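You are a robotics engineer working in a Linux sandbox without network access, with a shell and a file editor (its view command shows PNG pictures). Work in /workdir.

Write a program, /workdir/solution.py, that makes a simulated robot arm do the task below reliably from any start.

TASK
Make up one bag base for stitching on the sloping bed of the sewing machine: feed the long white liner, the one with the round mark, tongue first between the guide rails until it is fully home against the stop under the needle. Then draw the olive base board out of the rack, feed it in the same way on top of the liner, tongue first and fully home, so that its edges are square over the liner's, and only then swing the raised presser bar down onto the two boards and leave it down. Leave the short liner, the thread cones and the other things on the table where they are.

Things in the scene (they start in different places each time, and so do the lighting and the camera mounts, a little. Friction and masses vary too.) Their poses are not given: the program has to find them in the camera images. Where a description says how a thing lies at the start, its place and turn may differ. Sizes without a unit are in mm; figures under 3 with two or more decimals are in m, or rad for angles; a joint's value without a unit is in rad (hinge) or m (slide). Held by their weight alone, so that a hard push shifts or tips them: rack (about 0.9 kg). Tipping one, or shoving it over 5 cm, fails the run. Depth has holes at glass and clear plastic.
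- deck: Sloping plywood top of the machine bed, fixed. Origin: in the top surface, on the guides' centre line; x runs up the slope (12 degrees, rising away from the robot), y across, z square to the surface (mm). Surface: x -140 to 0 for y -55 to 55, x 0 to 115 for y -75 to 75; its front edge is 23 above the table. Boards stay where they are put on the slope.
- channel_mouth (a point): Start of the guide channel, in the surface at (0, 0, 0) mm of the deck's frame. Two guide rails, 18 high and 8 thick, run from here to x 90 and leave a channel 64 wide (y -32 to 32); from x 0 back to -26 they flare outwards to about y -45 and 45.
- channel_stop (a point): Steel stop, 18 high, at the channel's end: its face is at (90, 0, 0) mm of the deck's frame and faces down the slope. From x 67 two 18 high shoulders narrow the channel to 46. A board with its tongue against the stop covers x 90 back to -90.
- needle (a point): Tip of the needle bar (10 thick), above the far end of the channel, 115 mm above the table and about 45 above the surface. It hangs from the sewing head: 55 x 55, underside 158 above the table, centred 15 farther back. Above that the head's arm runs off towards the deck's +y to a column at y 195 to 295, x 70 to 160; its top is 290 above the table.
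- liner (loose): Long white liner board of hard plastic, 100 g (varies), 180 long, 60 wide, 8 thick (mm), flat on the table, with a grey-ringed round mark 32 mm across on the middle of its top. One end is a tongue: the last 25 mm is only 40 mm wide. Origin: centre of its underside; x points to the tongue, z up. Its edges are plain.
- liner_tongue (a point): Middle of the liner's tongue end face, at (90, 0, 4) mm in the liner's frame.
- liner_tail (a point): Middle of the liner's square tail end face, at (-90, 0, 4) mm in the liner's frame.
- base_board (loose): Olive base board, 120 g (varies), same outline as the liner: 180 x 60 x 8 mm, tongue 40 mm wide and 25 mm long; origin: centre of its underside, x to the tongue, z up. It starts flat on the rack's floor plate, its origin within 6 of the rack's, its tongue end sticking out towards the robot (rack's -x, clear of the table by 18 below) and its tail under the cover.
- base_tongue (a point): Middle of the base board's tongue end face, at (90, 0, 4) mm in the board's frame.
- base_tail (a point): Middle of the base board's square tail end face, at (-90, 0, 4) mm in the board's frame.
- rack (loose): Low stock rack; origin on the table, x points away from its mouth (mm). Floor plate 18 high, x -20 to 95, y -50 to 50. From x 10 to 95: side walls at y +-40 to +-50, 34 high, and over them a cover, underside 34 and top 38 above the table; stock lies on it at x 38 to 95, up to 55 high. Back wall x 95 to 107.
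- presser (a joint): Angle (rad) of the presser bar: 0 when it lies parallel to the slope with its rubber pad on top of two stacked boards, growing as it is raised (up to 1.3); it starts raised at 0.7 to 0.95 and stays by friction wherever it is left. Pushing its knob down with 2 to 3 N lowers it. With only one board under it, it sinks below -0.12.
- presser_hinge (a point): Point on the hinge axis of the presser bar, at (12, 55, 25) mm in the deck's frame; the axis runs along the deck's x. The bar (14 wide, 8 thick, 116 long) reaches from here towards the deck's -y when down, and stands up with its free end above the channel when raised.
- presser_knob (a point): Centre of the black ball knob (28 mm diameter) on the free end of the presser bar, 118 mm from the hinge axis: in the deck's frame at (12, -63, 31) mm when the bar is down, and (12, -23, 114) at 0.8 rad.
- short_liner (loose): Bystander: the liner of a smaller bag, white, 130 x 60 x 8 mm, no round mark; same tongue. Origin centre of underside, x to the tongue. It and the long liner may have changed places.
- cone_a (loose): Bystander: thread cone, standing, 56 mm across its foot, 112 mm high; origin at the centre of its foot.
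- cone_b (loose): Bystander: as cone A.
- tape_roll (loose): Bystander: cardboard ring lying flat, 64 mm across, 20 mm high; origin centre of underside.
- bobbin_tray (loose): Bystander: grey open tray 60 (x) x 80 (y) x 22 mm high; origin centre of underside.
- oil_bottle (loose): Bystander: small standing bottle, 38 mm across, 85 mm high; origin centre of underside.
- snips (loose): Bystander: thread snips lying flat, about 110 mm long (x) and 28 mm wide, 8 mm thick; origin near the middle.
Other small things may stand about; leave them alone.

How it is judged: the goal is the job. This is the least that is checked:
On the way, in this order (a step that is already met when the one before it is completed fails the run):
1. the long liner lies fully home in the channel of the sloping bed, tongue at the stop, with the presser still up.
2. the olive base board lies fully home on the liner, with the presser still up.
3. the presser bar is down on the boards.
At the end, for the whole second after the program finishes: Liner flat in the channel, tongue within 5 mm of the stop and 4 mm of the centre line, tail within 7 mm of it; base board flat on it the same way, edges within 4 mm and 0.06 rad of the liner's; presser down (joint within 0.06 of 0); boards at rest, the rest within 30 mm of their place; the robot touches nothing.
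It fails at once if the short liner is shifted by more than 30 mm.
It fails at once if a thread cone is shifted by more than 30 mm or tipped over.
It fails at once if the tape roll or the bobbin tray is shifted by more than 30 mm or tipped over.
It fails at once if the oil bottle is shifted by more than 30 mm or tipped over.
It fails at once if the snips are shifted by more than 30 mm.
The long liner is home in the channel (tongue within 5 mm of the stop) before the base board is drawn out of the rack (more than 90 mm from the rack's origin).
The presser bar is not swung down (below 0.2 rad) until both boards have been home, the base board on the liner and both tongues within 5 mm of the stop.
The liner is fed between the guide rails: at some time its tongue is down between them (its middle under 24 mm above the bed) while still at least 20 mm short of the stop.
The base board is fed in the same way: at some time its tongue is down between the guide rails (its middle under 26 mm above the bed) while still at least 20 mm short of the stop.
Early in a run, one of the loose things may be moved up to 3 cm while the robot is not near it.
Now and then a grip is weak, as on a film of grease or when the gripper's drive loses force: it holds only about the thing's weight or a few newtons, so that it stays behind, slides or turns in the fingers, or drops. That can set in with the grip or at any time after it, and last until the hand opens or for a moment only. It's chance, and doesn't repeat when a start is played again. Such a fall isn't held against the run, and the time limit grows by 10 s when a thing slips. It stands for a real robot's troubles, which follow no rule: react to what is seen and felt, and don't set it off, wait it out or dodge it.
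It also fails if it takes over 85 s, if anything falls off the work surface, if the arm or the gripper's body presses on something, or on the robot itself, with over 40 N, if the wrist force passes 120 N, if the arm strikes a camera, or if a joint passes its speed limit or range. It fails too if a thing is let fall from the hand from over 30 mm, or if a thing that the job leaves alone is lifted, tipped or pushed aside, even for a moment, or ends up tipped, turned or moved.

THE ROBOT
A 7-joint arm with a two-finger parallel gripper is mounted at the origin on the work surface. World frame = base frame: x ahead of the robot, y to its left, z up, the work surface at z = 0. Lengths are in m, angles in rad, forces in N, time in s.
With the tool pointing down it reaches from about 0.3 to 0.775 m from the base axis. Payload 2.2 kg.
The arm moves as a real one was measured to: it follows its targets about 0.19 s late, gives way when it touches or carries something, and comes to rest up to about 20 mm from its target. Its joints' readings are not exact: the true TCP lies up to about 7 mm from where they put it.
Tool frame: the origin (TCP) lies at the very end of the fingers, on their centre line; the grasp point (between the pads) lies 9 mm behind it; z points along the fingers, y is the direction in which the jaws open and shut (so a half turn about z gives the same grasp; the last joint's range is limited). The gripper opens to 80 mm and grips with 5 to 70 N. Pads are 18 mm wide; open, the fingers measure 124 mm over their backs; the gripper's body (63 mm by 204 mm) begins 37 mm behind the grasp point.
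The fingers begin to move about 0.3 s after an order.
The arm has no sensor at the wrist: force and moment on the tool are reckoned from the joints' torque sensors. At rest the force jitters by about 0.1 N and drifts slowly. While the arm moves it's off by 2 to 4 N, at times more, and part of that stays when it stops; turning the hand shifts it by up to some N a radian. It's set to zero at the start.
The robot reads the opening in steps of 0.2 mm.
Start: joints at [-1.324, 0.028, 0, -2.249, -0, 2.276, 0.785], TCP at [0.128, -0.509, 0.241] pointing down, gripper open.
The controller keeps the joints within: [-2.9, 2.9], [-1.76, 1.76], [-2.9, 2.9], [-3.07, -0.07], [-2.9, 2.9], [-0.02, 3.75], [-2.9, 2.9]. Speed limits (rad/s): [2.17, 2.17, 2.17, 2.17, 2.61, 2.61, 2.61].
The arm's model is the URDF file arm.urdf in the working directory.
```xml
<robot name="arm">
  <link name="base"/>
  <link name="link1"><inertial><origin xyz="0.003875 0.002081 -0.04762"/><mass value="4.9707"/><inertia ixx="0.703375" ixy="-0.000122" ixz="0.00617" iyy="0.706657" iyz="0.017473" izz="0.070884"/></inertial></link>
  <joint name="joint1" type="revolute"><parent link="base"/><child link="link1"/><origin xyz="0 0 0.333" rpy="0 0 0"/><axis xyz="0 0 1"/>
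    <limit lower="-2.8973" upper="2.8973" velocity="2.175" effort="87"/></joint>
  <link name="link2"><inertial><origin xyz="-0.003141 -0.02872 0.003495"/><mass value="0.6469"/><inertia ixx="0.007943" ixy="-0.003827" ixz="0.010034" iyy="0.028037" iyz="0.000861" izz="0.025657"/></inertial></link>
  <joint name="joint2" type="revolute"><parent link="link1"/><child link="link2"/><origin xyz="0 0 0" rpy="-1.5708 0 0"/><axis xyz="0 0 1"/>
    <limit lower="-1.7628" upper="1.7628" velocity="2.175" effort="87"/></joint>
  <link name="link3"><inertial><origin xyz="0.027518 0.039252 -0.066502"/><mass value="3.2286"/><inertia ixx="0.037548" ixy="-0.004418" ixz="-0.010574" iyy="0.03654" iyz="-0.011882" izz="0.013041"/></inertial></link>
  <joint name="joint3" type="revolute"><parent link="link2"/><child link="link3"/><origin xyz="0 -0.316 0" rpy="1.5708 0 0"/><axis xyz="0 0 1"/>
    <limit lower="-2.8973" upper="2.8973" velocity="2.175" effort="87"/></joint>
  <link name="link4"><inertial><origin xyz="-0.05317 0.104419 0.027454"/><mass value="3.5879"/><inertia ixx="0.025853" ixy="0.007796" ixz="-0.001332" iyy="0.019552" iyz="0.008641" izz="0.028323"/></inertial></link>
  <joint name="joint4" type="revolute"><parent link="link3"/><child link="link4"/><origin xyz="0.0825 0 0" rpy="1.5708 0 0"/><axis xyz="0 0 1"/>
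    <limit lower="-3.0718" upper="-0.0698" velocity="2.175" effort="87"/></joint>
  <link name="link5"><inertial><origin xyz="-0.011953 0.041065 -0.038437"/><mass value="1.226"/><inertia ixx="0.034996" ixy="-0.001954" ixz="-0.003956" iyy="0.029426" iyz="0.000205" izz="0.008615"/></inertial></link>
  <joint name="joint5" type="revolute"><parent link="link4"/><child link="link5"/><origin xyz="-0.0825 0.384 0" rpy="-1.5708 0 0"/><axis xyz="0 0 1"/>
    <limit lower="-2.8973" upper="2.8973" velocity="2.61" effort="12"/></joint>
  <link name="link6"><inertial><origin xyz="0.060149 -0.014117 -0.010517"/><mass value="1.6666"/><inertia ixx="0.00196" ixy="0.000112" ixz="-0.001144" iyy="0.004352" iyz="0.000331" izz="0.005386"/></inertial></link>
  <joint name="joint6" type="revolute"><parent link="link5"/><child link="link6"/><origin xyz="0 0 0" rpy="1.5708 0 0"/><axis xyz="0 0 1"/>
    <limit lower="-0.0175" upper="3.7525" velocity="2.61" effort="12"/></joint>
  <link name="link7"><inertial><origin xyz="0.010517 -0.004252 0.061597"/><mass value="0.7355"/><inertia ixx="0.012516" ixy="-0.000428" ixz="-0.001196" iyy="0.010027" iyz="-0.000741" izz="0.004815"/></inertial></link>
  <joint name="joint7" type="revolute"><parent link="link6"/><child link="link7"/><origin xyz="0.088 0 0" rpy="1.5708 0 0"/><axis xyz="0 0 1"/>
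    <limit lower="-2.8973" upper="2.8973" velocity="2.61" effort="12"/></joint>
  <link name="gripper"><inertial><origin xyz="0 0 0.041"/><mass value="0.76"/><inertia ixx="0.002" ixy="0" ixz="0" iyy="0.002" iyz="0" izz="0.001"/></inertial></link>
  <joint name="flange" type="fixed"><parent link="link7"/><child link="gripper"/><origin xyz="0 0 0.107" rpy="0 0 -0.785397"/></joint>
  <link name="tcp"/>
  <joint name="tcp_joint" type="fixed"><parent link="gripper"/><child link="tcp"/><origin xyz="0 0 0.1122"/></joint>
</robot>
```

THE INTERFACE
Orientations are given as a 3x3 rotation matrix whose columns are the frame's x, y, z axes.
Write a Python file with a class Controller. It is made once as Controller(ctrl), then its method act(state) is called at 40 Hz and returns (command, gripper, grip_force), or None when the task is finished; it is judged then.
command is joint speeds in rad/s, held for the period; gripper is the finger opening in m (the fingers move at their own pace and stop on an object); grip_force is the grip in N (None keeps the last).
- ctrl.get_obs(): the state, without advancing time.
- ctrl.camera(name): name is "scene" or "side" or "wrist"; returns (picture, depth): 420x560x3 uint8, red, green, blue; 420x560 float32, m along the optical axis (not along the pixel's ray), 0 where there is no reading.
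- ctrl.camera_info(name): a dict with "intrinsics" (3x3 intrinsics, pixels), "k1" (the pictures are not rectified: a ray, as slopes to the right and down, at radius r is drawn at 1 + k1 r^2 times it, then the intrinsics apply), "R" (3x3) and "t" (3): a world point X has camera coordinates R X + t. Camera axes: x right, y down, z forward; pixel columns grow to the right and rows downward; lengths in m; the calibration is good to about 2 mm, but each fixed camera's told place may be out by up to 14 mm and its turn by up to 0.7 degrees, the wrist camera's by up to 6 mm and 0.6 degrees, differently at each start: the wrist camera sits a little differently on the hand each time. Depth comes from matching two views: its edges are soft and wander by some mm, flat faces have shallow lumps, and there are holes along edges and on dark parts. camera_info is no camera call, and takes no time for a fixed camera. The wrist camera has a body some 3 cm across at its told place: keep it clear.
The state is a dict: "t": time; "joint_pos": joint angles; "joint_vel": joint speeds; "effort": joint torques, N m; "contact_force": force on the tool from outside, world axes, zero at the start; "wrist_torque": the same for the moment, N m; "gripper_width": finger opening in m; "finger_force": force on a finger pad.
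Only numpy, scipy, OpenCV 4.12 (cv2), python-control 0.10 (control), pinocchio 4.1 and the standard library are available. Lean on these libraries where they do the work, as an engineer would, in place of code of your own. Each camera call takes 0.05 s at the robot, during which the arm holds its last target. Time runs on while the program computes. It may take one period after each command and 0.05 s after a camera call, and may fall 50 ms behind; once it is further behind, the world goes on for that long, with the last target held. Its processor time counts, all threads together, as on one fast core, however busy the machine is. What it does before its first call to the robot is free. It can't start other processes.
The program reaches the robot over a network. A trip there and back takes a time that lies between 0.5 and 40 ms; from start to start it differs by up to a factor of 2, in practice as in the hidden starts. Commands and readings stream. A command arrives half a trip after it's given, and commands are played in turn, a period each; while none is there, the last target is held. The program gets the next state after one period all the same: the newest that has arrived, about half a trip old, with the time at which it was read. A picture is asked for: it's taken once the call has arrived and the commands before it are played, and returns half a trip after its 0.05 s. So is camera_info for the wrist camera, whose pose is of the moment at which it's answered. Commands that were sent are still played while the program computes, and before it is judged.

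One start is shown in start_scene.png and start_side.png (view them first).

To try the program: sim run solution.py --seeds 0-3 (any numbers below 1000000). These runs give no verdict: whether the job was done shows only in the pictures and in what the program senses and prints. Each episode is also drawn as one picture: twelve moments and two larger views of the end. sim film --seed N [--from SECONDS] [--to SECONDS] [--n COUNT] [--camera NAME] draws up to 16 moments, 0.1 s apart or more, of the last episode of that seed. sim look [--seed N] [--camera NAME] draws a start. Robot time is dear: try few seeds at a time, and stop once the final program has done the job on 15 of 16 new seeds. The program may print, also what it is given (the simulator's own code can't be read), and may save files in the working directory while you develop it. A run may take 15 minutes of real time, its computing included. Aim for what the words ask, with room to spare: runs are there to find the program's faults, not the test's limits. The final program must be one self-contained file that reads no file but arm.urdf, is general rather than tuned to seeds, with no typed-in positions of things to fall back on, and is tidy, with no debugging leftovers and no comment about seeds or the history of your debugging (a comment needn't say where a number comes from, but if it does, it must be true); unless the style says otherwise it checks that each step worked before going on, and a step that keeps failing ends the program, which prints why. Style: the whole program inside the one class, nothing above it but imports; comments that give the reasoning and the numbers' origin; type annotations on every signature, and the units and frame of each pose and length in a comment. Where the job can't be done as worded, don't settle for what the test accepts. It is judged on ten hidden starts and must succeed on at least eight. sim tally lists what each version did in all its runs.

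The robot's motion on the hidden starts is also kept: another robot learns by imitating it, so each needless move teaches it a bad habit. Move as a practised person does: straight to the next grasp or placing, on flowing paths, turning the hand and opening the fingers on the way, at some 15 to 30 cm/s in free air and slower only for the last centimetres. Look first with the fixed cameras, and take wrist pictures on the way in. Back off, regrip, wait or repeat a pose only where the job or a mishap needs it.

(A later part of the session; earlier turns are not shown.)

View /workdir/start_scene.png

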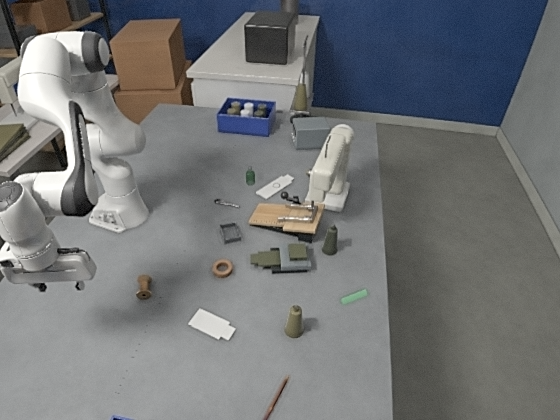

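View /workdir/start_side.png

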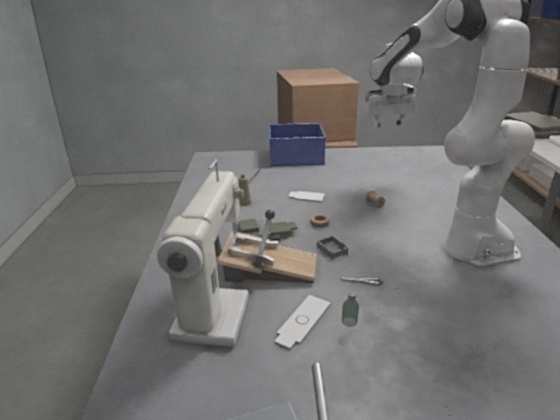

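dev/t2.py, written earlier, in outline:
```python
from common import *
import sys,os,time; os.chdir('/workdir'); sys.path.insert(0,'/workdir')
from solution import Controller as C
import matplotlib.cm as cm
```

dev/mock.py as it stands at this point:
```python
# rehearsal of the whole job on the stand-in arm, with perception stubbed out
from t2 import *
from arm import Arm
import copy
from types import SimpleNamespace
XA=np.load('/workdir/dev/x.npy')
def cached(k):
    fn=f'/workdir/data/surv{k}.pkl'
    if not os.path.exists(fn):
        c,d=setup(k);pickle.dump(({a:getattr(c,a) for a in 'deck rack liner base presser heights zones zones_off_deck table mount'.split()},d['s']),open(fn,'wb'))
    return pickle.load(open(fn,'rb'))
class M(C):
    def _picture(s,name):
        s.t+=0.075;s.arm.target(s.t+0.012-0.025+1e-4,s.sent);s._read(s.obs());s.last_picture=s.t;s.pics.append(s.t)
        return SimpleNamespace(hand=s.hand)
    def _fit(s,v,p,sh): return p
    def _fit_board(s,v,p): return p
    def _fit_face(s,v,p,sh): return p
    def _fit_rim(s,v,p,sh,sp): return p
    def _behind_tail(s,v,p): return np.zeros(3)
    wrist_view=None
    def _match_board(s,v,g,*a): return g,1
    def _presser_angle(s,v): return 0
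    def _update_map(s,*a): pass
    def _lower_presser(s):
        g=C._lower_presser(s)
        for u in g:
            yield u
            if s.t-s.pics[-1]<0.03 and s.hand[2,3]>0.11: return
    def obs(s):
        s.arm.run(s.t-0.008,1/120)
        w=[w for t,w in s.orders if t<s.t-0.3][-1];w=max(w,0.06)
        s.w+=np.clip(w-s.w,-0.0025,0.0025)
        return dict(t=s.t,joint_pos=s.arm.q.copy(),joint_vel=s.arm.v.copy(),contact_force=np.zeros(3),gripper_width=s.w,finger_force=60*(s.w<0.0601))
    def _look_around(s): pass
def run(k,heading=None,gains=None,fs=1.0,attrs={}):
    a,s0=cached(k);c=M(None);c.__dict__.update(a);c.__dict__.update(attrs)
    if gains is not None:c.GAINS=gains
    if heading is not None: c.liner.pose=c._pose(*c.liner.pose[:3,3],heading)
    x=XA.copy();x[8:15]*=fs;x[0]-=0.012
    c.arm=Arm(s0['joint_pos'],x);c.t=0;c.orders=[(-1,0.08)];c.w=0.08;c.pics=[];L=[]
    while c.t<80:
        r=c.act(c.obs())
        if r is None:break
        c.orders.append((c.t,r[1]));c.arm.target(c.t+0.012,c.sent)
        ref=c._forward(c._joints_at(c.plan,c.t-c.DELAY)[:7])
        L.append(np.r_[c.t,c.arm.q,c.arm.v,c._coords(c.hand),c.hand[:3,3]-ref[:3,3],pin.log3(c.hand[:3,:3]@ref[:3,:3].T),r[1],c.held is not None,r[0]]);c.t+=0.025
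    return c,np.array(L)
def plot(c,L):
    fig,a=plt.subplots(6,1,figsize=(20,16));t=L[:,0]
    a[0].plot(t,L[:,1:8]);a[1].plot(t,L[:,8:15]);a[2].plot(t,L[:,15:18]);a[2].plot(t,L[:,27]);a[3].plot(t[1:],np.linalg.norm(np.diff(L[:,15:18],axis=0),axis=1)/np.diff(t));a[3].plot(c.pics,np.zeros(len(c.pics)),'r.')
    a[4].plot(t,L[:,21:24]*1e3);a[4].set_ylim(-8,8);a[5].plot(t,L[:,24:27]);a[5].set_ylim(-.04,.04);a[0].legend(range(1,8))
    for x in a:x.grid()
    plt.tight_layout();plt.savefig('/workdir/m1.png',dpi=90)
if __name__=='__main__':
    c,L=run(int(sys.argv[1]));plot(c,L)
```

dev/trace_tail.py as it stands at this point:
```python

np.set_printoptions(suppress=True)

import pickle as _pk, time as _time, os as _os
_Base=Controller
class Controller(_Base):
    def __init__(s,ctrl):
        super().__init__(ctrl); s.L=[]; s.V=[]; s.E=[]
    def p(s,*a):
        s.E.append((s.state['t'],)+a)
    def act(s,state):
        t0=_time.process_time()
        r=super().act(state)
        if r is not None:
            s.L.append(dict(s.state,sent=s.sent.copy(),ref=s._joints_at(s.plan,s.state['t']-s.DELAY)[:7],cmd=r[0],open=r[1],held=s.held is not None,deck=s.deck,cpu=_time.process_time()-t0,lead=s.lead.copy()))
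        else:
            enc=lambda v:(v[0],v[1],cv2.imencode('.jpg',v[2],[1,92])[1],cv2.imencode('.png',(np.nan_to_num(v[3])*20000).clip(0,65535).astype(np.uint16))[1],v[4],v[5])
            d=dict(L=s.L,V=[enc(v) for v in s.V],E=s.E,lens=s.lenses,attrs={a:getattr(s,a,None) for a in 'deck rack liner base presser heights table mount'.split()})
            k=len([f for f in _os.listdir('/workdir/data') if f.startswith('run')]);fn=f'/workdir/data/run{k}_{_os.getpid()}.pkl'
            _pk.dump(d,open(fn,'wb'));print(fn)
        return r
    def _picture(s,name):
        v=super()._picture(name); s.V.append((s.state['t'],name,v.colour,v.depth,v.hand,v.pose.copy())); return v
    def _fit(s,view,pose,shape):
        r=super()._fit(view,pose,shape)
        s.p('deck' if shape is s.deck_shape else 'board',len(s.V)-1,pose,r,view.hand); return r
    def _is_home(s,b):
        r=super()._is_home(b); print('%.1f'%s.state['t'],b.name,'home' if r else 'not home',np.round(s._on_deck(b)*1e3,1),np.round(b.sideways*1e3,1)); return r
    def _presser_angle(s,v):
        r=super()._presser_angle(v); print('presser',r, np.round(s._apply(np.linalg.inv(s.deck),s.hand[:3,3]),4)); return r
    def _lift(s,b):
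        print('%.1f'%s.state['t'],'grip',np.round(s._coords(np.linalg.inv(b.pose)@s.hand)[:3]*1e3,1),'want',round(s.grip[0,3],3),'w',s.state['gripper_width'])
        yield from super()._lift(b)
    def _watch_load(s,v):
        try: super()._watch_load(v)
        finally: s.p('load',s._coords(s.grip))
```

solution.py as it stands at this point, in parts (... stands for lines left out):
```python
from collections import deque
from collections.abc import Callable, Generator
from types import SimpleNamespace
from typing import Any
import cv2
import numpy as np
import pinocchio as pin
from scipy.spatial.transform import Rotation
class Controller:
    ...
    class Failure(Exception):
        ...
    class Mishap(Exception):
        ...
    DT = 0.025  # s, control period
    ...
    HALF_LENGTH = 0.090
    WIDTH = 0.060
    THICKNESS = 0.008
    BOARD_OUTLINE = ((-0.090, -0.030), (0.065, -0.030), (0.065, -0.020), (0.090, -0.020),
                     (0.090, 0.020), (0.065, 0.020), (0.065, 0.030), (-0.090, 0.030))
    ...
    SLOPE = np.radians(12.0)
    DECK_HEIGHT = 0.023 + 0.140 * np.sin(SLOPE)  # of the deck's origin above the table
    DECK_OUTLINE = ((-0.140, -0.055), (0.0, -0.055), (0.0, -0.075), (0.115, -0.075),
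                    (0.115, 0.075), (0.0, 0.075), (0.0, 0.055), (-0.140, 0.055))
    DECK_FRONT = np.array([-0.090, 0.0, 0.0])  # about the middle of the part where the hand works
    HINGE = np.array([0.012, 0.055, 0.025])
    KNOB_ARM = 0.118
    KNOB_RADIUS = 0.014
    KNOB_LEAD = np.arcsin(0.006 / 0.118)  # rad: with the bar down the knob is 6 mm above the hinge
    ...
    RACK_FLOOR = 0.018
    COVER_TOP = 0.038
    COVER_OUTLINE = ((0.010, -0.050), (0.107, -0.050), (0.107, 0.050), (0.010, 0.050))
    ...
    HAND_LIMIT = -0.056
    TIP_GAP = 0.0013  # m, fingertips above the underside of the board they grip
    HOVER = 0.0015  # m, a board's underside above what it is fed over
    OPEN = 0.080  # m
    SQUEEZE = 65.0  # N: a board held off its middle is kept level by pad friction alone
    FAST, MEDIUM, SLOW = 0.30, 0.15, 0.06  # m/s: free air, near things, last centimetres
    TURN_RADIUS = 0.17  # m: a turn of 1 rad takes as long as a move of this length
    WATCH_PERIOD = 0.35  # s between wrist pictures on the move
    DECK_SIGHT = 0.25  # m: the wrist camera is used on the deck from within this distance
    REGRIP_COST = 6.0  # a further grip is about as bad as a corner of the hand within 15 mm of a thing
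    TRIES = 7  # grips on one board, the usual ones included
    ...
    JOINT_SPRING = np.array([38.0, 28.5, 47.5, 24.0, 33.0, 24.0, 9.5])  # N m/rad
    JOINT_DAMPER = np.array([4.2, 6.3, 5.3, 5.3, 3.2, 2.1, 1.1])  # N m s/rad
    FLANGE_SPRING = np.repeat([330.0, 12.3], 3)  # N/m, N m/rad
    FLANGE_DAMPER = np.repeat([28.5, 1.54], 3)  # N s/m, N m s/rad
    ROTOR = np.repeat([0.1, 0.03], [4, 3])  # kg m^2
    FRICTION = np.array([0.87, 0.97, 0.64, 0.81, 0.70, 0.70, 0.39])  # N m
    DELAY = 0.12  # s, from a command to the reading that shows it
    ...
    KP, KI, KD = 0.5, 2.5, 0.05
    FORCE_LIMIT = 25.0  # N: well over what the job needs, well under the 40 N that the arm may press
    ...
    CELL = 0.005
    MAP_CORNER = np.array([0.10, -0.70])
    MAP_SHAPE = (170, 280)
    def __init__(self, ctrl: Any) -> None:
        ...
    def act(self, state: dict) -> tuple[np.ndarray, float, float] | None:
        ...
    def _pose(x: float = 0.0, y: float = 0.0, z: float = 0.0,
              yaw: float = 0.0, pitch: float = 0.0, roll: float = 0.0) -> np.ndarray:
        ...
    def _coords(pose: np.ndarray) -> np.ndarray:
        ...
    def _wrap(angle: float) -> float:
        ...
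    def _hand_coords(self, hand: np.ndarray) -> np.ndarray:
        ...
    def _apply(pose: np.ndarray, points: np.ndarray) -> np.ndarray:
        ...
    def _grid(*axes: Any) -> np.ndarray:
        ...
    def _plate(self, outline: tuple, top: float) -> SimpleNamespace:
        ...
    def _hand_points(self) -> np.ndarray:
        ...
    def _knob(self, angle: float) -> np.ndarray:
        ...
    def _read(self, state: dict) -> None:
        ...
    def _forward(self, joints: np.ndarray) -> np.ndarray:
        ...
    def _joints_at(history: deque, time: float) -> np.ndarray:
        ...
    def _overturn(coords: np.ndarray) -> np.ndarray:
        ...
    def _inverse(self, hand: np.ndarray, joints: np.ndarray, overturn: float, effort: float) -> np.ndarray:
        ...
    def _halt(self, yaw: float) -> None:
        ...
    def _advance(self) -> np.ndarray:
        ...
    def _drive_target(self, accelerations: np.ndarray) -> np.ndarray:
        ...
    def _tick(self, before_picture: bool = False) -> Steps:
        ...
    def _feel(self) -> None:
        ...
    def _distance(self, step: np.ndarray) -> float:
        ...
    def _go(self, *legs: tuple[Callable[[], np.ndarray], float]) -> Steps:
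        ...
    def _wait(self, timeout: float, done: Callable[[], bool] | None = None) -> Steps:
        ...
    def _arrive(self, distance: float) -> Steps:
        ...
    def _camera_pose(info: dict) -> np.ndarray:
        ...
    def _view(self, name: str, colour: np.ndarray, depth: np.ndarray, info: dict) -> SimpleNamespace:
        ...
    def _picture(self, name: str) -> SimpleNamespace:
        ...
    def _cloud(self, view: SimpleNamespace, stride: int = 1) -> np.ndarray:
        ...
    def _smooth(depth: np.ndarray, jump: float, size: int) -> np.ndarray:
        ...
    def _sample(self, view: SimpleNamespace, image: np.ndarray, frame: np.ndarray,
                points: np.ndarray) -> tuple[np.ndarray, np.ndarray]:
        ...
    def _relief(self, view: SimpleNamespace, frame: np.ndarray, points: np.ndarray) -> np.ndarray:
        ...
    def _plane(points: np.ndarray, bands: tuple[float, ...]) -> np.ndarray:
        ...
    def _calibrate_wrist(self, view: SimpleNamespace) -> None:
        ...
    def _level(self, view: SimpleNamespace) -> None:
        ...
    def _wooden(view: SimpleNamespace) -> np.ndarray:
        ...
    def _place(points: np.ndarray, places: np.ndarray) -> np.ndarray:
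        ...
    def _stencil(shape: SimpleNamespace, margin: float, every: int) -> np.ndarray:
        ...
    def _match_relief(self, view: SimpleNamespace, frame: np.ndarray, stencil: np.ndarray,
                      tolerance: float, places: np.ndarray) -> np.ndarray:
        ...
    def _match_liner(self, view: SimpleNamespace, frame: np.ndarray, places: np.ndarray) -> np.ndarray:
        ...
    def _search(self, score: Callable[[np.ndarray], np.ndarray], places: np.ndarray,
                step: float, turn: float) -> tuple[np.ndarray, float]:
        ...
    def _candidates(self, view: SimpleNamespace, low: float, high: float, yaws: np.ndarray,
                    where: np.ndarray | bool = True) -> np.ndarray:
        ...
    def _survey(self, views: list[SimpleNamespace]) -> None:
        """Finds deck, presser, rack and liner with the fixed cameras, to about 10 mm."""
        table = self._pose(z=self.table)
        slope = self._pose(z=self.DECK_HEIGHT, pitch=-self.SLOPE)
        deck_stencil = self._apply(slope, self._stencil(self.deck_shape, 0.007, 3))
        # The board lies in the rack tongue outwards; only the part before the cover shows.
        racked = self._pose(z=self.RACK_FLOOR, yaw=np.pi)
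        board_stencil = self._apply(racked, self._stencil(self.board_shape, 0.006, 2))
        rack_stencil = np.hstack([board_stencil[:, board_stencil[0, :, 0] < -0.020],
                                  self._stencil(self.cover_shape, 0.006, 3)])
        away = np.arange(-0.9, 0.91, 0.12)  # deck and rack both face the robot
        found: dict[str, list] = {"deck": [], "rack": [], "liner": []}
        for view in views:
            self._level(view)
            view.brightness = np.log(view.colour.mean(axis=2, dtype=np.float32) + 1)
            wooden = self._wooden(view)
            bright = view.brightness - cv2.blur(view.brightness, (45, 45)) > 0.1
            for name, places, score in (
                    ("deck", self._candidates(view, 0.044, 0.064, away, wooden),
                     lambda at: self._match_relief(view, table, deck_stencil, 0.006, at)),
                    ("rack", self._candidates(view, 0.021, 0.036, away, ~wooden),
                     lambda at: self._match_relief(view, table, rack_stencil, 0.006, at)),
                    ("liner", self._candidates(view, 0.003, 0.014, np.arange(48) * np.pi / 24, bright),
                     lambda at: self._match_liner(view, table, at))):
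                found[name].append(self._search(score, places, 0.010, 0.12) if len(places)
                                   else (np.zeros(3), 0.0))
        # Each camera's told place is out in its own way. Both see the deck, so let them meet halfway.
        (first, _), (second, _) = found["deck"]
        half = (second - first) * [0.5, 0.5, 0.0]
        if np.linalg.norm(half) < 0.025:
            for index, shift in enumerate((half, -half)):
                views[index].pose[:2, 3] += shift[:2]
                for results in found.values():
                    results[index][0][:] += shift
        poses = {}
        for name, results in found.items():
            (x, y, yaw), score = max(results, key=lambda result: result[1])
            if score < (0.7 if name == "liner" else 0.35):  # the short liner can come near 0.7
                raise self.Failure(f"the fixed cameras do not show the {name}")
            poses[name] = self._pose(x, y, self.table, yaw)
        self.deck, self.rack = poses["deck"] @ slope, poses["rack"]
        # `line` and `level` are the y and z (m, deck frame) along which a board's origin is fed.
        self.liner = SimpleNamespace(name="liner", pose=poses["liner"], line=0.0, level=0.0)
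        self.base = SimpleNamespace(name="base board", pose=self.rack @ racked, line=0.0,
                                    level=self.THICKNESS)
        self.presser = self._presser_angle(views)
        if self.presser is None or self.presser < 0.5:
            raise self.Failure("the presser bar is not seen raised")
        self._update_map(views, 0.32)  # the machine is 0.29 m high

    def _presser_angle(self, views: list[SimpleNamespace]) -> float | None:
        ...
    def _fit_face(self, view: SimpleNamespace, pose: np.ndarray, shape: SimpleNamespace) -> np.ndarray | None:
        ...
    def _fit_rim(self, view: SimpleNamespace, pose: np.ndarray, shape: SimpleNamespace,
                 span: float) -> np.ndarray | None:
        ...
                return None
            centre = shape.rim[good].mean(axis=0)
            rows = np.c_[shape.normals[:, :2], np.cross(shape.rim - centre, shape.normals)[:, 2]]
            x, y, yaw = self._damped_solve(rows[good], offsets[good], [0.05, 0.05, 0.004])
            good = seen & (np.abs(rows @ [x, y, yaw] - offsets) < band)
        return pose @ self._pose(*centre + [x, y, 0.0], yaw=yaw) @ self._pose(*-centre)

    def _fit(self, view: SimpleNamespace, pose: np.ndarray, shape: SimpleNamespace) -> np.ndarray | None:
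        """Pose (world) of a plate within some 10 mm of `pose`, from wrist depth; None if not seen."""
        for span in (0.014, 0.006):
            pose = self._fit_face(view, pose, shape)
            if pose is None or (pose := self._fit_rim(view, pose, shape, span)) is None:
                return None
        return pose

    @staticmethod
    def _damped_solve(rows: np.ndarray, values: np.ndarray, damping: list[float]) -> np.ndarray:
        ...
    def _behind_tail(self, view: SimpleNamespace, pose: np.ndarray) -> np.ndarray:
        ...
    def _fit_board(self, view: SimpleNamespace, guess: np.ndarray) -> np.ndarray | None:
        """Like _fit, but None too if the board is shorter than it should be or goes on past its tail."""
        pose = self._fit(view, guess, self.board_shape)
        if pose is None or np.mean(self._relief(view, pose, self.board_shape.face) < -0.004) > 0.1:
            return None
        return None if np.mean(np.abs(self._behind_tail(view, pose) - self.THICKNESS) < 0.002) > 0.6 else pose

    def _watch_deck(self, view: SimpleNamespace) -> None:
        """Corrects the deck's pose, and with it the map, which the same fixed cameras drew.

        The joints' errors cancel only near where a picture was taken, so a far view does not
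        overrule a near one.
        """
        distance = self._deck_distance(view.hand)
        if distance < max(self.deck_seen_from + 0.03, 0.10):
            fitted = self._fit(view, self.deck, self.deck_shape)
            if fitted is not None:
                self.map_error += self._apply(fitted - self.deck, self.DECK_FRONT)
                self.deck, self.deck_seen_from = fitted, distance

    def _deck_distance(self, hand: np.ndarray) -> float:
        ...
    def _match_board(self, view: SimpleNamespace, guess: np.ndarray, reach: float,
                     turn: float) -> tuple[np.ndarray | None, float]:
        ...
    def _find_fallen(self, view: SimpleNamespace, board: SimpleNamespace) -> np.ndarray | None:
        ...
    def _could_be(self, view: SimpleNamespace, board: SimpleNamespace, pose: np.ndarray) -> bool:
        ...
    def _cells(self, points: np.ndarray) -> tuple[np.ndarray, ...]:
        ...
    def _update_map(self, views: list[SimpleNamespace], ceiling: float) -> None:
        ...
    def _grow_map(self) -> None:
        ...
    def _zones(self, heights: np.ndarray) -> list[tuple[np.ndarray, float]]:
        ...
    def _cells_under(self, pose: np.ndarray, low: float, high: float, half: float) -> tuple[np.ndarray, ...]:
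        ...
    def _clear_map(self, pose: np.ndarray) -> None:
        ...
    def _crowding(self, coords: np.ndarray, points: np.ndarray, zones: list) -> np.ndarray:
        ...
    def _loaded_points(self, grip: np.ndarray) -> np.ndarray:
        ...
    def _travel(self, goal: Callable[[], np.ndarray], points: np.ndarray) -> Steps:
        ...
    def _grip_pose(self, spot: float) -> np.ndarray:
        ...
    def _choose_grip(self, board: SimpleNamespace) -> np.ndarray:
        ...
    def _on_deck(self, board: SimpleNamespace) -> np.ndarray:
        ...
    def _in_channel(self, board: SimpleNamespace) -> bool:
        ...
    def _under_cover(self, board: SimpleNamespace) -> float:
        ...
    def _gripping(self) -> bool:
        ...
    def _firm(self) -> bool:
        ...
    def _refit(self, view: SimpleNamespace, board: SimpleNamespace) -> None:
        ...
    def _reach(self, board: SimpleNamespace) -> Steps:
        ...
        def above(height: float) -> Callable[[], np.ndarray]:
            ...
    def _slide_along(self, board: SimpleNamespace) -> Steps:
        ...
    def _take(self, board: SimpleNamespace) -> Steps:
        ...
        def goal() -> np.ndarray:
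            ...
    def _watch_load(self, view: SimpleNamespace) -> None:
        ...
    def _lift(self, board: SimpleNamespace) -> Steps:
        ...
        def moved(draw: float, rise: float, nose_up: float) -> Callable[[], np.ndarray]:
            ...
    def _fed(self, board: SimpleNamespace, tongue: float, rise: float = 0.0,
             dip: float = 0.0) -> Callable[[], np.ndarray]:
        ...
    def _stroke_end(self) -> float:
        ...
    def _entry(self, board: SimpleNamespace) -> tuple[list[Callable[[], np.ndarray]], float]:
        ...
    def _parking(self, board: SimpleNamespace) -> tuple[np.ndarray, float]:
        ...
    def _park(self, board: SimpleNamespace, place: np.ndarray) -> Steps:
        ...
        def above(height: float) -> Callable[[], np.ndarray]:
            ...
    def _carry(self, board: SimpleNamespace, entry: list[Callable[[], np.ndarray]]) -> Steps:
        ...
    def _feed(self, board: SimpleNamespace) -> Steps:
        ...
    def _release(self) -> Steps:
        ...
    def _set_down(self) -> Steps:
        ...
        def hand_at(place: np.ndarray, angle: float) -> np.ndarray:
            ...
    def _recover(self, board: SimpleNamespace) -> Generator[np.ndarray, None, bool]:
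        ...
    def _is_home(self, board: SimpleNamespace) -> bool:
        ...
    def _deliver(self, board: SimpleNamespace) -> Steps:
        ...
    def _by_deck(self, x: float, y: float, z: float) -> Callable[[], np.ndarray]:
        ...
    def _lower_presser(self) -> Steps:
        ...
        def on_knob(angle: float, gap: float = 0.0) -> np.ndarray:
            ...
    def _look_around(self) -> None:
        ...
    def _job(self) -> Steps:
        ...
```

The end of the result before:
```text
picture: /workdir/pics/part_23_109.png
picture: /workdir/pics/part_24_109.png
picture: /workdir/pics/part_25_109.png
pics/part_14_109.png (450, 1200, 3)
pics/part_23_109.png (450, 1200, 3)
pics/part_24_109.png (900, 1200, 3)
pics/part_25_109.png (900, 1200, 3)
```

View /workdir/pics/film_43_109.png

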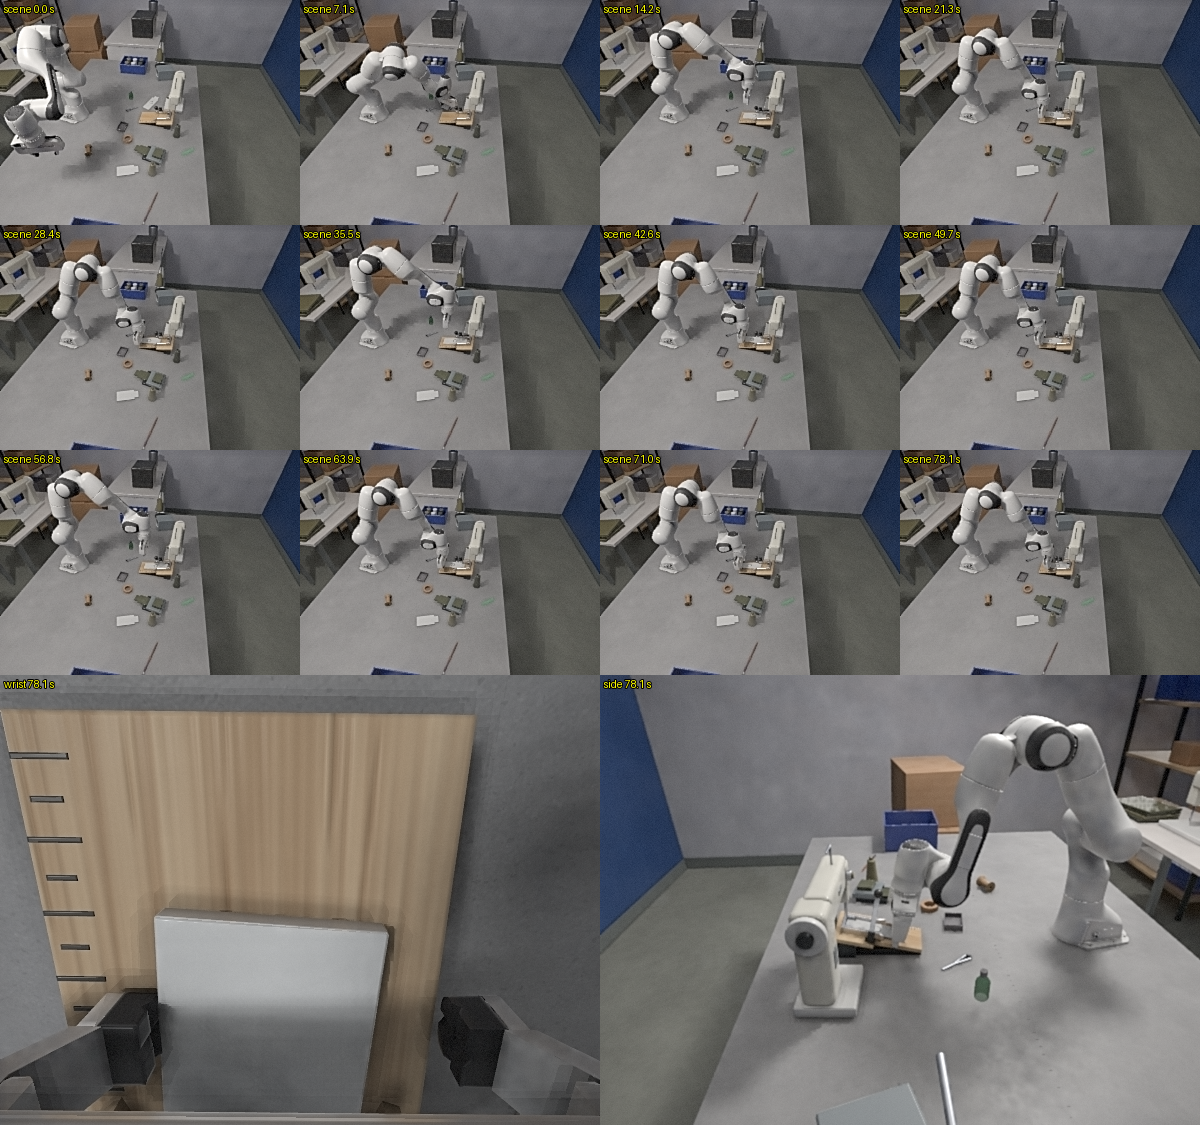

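```bash
cd /workdir && python3 - <<'E'
s=open('/workdir/solution.py').read()
def rep(a,b):
    global s
    assert s.count(a)==1,(s.count(a),a)
    s=s.replace(a,b)
rep('''    def _fit(self, view: SimpleNamespace, pose: np.ndarray, shape: SimpleNamespace) -> np.ndarray | None:
        """Pose (world) of a plate within some 10 mm of `pose`, from wrist depth; None if not seen."""
        for span in (0.014, 0.006):
''','''    def _fit(self, view: SimpleNamespace, pose: np.ndarray, shape: SimpleNamespace,
             reach: float) -> np.ndarray | None:
        """Pose (world) of a plate within `reach` m of `pose`, from wrist depth; None if not seen."""
        for span in (reach + 0.003, 0.006):  # an edge shows only with 3 mm beyond it
''')
rep("self._fit(view, guess, self.board_shape)","self._fit(view, guess, self.board_shape, 0.011)")
rep('''            fitted = self._fit(view, self.deck, self.deck_shape)
''','''            # The fixed cameras' 14 mm and 0.7 degrees and the joints' 7 mm can add up to 30 mm.
            fitted = self._fit(view, self.deck, self.deck_shape, 0.030)
''')
rep("with the fixed cameras, to about 10 mm.","with the fixed cameras, mostly to 10 mm or so.")
open('/workdir/solution.py','w').write(s)
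E
sed -i 's/def _fit(s,view,pose,shape):/def _fit(s,view,pose,shape,reach):/; s/super()._fit(view,pose,shape)/super()._fit(view,pose,shape,reach)/' dev/trace_tail.py; sed -i 's/def _fit(s,v,p,sh): return p/def _fit(s,v,p,sh,r): return p/' dev/mock.py
cd dev; cat > t7.py <<'E'
from t2 import *
import glob
for f in glob.glob('/workdir/data/run*')+sorted(glob.glob('/workdir/data/old/run*')):
    d=pickle.load(open(f,'rb'));c=C(None);D=d['attrs']['deck'];print(f)
    for e in d['E']:
        if e[1]!='deck':continue
        v=d['V'][e[2]];w=c._view('wrist',cv2.imdecode(v[2],1),(cv2.imdecode(v[3],-1)/20000).astype(np.float32),d['lens']['wrist']);w.pose=v[5]
        o=[]
        for off in ((0,0),(0.018,0.02),(-0.018,-0.02)):
            t0=time.process_time();r=c._fit(w,e[3]@c._pose(*off)@c._pose(z=-0.21*off[0]),c.deck_shape,0.030);t1=time.process_time()-t0
            o.append(None if r is None else (c._coords(np.linalg.inv(D)@r)*1e3)[:4].round(1))
        if e[4] is not None or any(x is not None for x in o): print('  %.1f'%e[0],None if e[4] is None else (c._coords(np.linalg.inv(D)@e[4])*1e3)[:4].round(1),'|',*o,round(t1,4))
E
OMP_NUM_THREADS=1 python3 t7.py; python3 - <<'E'
import cv2,numpy as np
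R=[]
for l in open('/workdir/dev/films.txt'):
    f=l.split()[-1];im=cv2.imread(f);a,b=[cv2.cvtColor(x,cv2.COLOR_BGR2GRAY).astype(np.float32) for x in (im[:,:600],im[:,600:])]
    n=lambda x:np.clip(128+300*(np.log(cv2.GaussianBlur(x,(0,0),.6)+10)-cv2.GaussianBlur(np.log(x+10),(0,0),6)),0,255).astype(np.uint8)
    t=cv2.resize(np.dstack([n(a),n(a),n(b)])[170:360,215:375],None,fx=3,fy=3,interpolation=cv2.INTER_CUBIC);cv2.putText(t,f[-7:-4],(5,30),0,.9,(0,255,255),2);R.append(t)
cv2.imwrite('/workdir/m1.png',np.vstack([np.hstack(R[i:i+4]) for i in range(0,8,4)]))
E
```

View /workdir/m1.png

```text
/workdir/data/run0_4170.pkl
  3.9 [2.1 1.6 0.8 8.9] | [  2.3 -17.8   0.9   0.3] [ 2.  21.5  1.5  8.5] [  2.3 -17.8   0.9   0.2] 0.0083
  4.4 [  1.   -1.4   0.5 -12.4] | [  0.8 -21.2   0.9 -22.3] [ 1.3 18.9  0.3 -9.9] [  0.8 -20.5   1.  -17.8] 0.0086
  4.8 [-0.3  0.2 -0.1 -0.6] | [ -0.4 -17.3   0.2  -8.1] [-0.3 19.8 -0.2 -3.7] [ -0.4 -17.4   0.2  -3.6] 0.0084
  5.3 [-2.4 -0.8  0.4 -6.2] | [ -2.7 -18.3   0.6 -11.3] [ -2.5  -0.3  -1.8 -13.2] [ -2.7 -18.5   0.6 -13.1] 0.0084
  8.5 [-3.  -0.8 -2.  -5.7] | [ -3.  -15.   -1.2  -2.4] None [ -2.9 -14.4  -0.9   2. ] 0.0088
  9.0 None | [ -1.2 -14.9   1.1  -8.5] None [ -1.3 -15.1   1.9  -9.8] 0.0084
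  10.9 [-0.  -0.5 -0.3 -3.8] | [ -0.  -13.8  -0.   -2.9] None [ -0.  -13.9  -0.1  -2.5] 0.0083
  12.9 [0. 0. 0. 0.] | [  0.1 -12.5   0.1  -0.6] [-0.1 20.3 -0.1  2.2] [  0.  -12.4   0.    0.6] 0.0081
/workdir/data/old/run0_16031.pkl
  14.9 [ 1.1 -0.8 -0.   5.1] | [ 1.1 -0.7  0.1  5.3] None [ 1.1 -1.1 -0.1  2.7] 0.0089
  15.4 [ 0.3  0.1 -0.3 -0.1] | [ 0.3  0.1 -0.2 -0.1] [ 0.3  0.3 -0.2  1.4] [ 0.3  0.3 -0.4  1.1] 0.0084
  16.1 [-0.2  0.1 -1.  -1.1] | [-0.1  0.2 -0.9 -0. ] [-0.3  0.1 -0.9 -1.5] [ -13.3  -28.     7.2 -259.6] 0.0085
  24.4 [ 1.5 -0.4 -0.8 12.9] | [ 1.5 -0.4 -0.7 12.9] [  0.4  -3.2  -0.4 -10.3] None 0.0003
  24.9 [ 0.8 -0.6 -0.6  2.9] | [ 0.8 -0.6 -0.7  2.3] [ 1.1 -0.3 -0.7  7.4] None 0.0004
  26.0 [-0.   0.3 -0.9  0.5] | [-0.   0.3 -0.8  1.1] [ 0.1  0.5 -1.   3.8] [ 0.   0.4 -0.9  2.6] 0.0085
  28.2 [-0.4  0.7 -0.9  0.3] | [-0.4  0.5 -0.4 -1. ] None None 0.0003
  28.6 [-0.2  0.5 -0.7  1.8] | [-0.2  0.5 -0.7  2.1] [-0.2  0.4 -0.7  1.5] [-0.2  0.5 -0.6  1.8] 0.0085
  29.4 [0. 0. 0. 0.] | [-0.   0.3 -0.1  2.5] [-0.   0.1 -0.3  0.3] [0.  0.1 0.  0.5] 0.0085
/workdir/data/old/run0_19219.pkl
  2.8 [ 3.2 -6.5 -1.5 -4. ] | [ 3.3 -6.5 -1.6 -3.5] [ 3.2 -6.5 -1.7 -4.4] [ 3.3 -6.3 -1.4 -3. ] 0.008
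  3.2 [ 2.4 -5.2  0.1 -9.2] | [ 2.5 -5.3  0.1 -8.5] [  2.5  -5.5   0.1 -14.2] [  2.4  -5.4   0.1 -12.6] 0.0085
  3.7 [ 1.2 -2.8  1.1 -5.8] | [ 1.2 -2.8  1.1 -5.8] [ 1.3 -2.7  1.1 -5.7] [ 1.2 -2.8  1.1 -5.7] 0.0085
  14.5 [ 0.5 -1.2 -0.5  0. ] | [ 0.5 -1.2 -0.4  0.1] None None 0.0005
  14.9 [ 0.3 -0.4  0.3 -1.6] | [ 0.3 -0.4  0.3 -1.6] [ 0.3 -0.4  0.1 -1.2] [ 0.3 -0.4  0.1 -1.8] 0.0087
  15.7 [ 0.3  0.2 -0.2  1.3] | [ 0.3  0.1 -0.2  0.6] [18.3 -0.   0.1 -1.5] None 0.0048
  27.7 [ 0.5 -1.5 -0.1 -1.5] | [ 0.5 -1.6 -0.  -2.6] None None 0.0003
  28.2 [ 0.9 -0.7  0.7  3.5] | [ 0.9 -1.3  0.7 -1.1] [18.3  0.7  0.3 15.5] None 0.0003
  29.1 [ 0.9  0.2 -0.1  1.6] | [ 0.9  0.2 -0.1  1.3] [18.9  0.4 -0.1  4.1] None 0.0003
  30.7 [-0.1 -0.4 -0.  -2.3] | [-0.1 -0.3  0.1 -1.7] None [-0.1 -0.5  1.4 -2.4] 0.0081
  31.2 [-0.  -0.4  0.2 -3.1] | [-0.  -0.5  0.2 -3.6] [-0.  -0.6  0.4 -3.9] [-0.1 -0.4  0.1 -1.7] 0.0087
  32.1 [ 0. -0.  0.  0.] | [-0. -0.  0. -0.] [23.8 -0.3 -0.1 -2.1] [-18.   -0.1  -0.   -1. ] 0.0082
/workdir/data/old/run0_6330.pkl
  13.9 [ 1.5 -1.7 -1.8  6.6] | [ 1.5 -1.9 -1.9  4.7] None None 0.0004
  14.4 [ 1.2 -0.6 -0.5 15.6] | [ 1.2 -0.7 -0.4 15.5] [ 1.2 -0.6 -0.5 16.3] [ 1.3 -0.6 -0.4 16.3] 0.0107
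  14.9 [ 2.9 -5.6  0.  -2.5] | [ 2.9 -5.6 -0.  -2.5] [ 2.9 -5.8 -0.  -4.7] [ 2.9 -5.9  0.3 -4.8] 0.0127
  16.8 [ 3.3 -3.2 -0.4  1.2] | [ 3.3 -3.2 -0.4  1.4] None [ 3.3 -3.7 -0.2 -4.5] 0.0104
  17.3 [ 1.9 -1.4  0.2  0.2] | [ 1.9 -1.4  0.3 -0.2] [ 1.9 -1.4  0.4 -0.2] [ 2.  -1.7 -0.  -2. ] 0.0105
  17.8 [ 0.6 -0.4 -0.2 -1.4] | [ 0.6 -0.5 -0.2 -1.6] [ 0.7 -0.4 -0.1 -1.2] [ 0.7 -0.5 -0.1 -2. ] 0.0104
  18.6 [-0.3  0.2 -0.1  0.2] | [-0.3  0.2 -0.1  0.5] [-0.3  0.2 -0.1  1. ] [-0.3  0.1 -0.2  0.2] 0.011
  36.4 [ 2.9 -3.2  0.2 -7.9] | [ 2.9 -3.2  0.3 -7.9] None [ 2.9 -3.4  0.5 -8.6] 0.0109
  36.9 [ 1.7 -0.6  0.   1.9] | [ 1.7 -0.8 -0.1  0. ] [ 1.6 -0.2 -0.2  4.8] [ 1.6 -0.4  0.1  2.7] 0.0106
  38.0 [0. 0. 0. 0.] | [0.  0.  0.1 0.3] [-0.1 -0.1  0.1 -0.8] [-0.  -0.2  0.4 -1.6] 0.0108
/workdir/data/old/run1_6329.pkl
  7.4 [-2.3 11.2 -5.1 17.8] | [-1.9 -1.7 -4.5  8.7] None None 0.0003
  7.8 [-0.1  7.9 -4.7 -6. ] | [-0.3 -5.9 -4.3  4. ] [-0.2 28.5 -5.  -2. ] [-0.4 -6.  -4.2  4.6] 0.0101
  10.1 [ 1.9  8.3 -1.3 -3.7] | [ 1.9 -4.4 -0.5 -2.6] None [ 1.9 -4.6 -0.2  1.6] 0.0088
  10.6 [ 1.7 -2.1  0.1  0.9] | [ 1.7 -2.   0.1  1.1] [ 1.7 -2.  -0.   1.2] [ 1.7 -1.9  0.1  1.2] 0.0097
  11.0 [ 0.5 -0.6  0.1 -2.9] | [ 0.5 -0.7  0.1 -3.5] [ 0.5 -0.6  0.1 -1.9] [ 0.5 -0.6  0.1 -2.6] 0.0093
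  11.9 [ 0.5  0.1 -0.4  2. ] | [ 0.5 -0.2 -0.4 -0.9] [18.5 -0.1 -0.6 -0.2] None 0.005
  42.6 [ 2.3 -3.3 -0.3  1.8] | [ 2.3 -3.  -0.3  3.2] None [ 2.2 -3.2 -0.3  5.5] 0.0091
  43.0 [ 1.3 -1.6  0.5  0.6] | [ 1.4 -1.8  0.5 -0.8] [ 1.4 -1.7  0.2 -0.5] [ 1.4 -1.8  0.4 -0.9] 0.009
  44.2 [-1.  -0.1 -0.3 -0.3] | [-0.6 -0.2 -0.2 -1.3] [19.3 -0.  -0.4  0.3] [-16.7  -0.1  -0.3   0. ] 0.0091
  45.5 [-0.1 -0.1 -0.1 -0.6] | [-0.1 -0.2  0.1 -1.1] [-0.1 -0.2  0.  -0.4] [-0.1 -0.3  0.  -2.2] 0.0093
  46.4 [ 0.  0. -0.  0.] | [ 0.  -0.1  0.1 -1. ] [-0.1 -0.3  0.  -2.1] [-0.1 -0.1  0.1 -0.6] 0.0094
```

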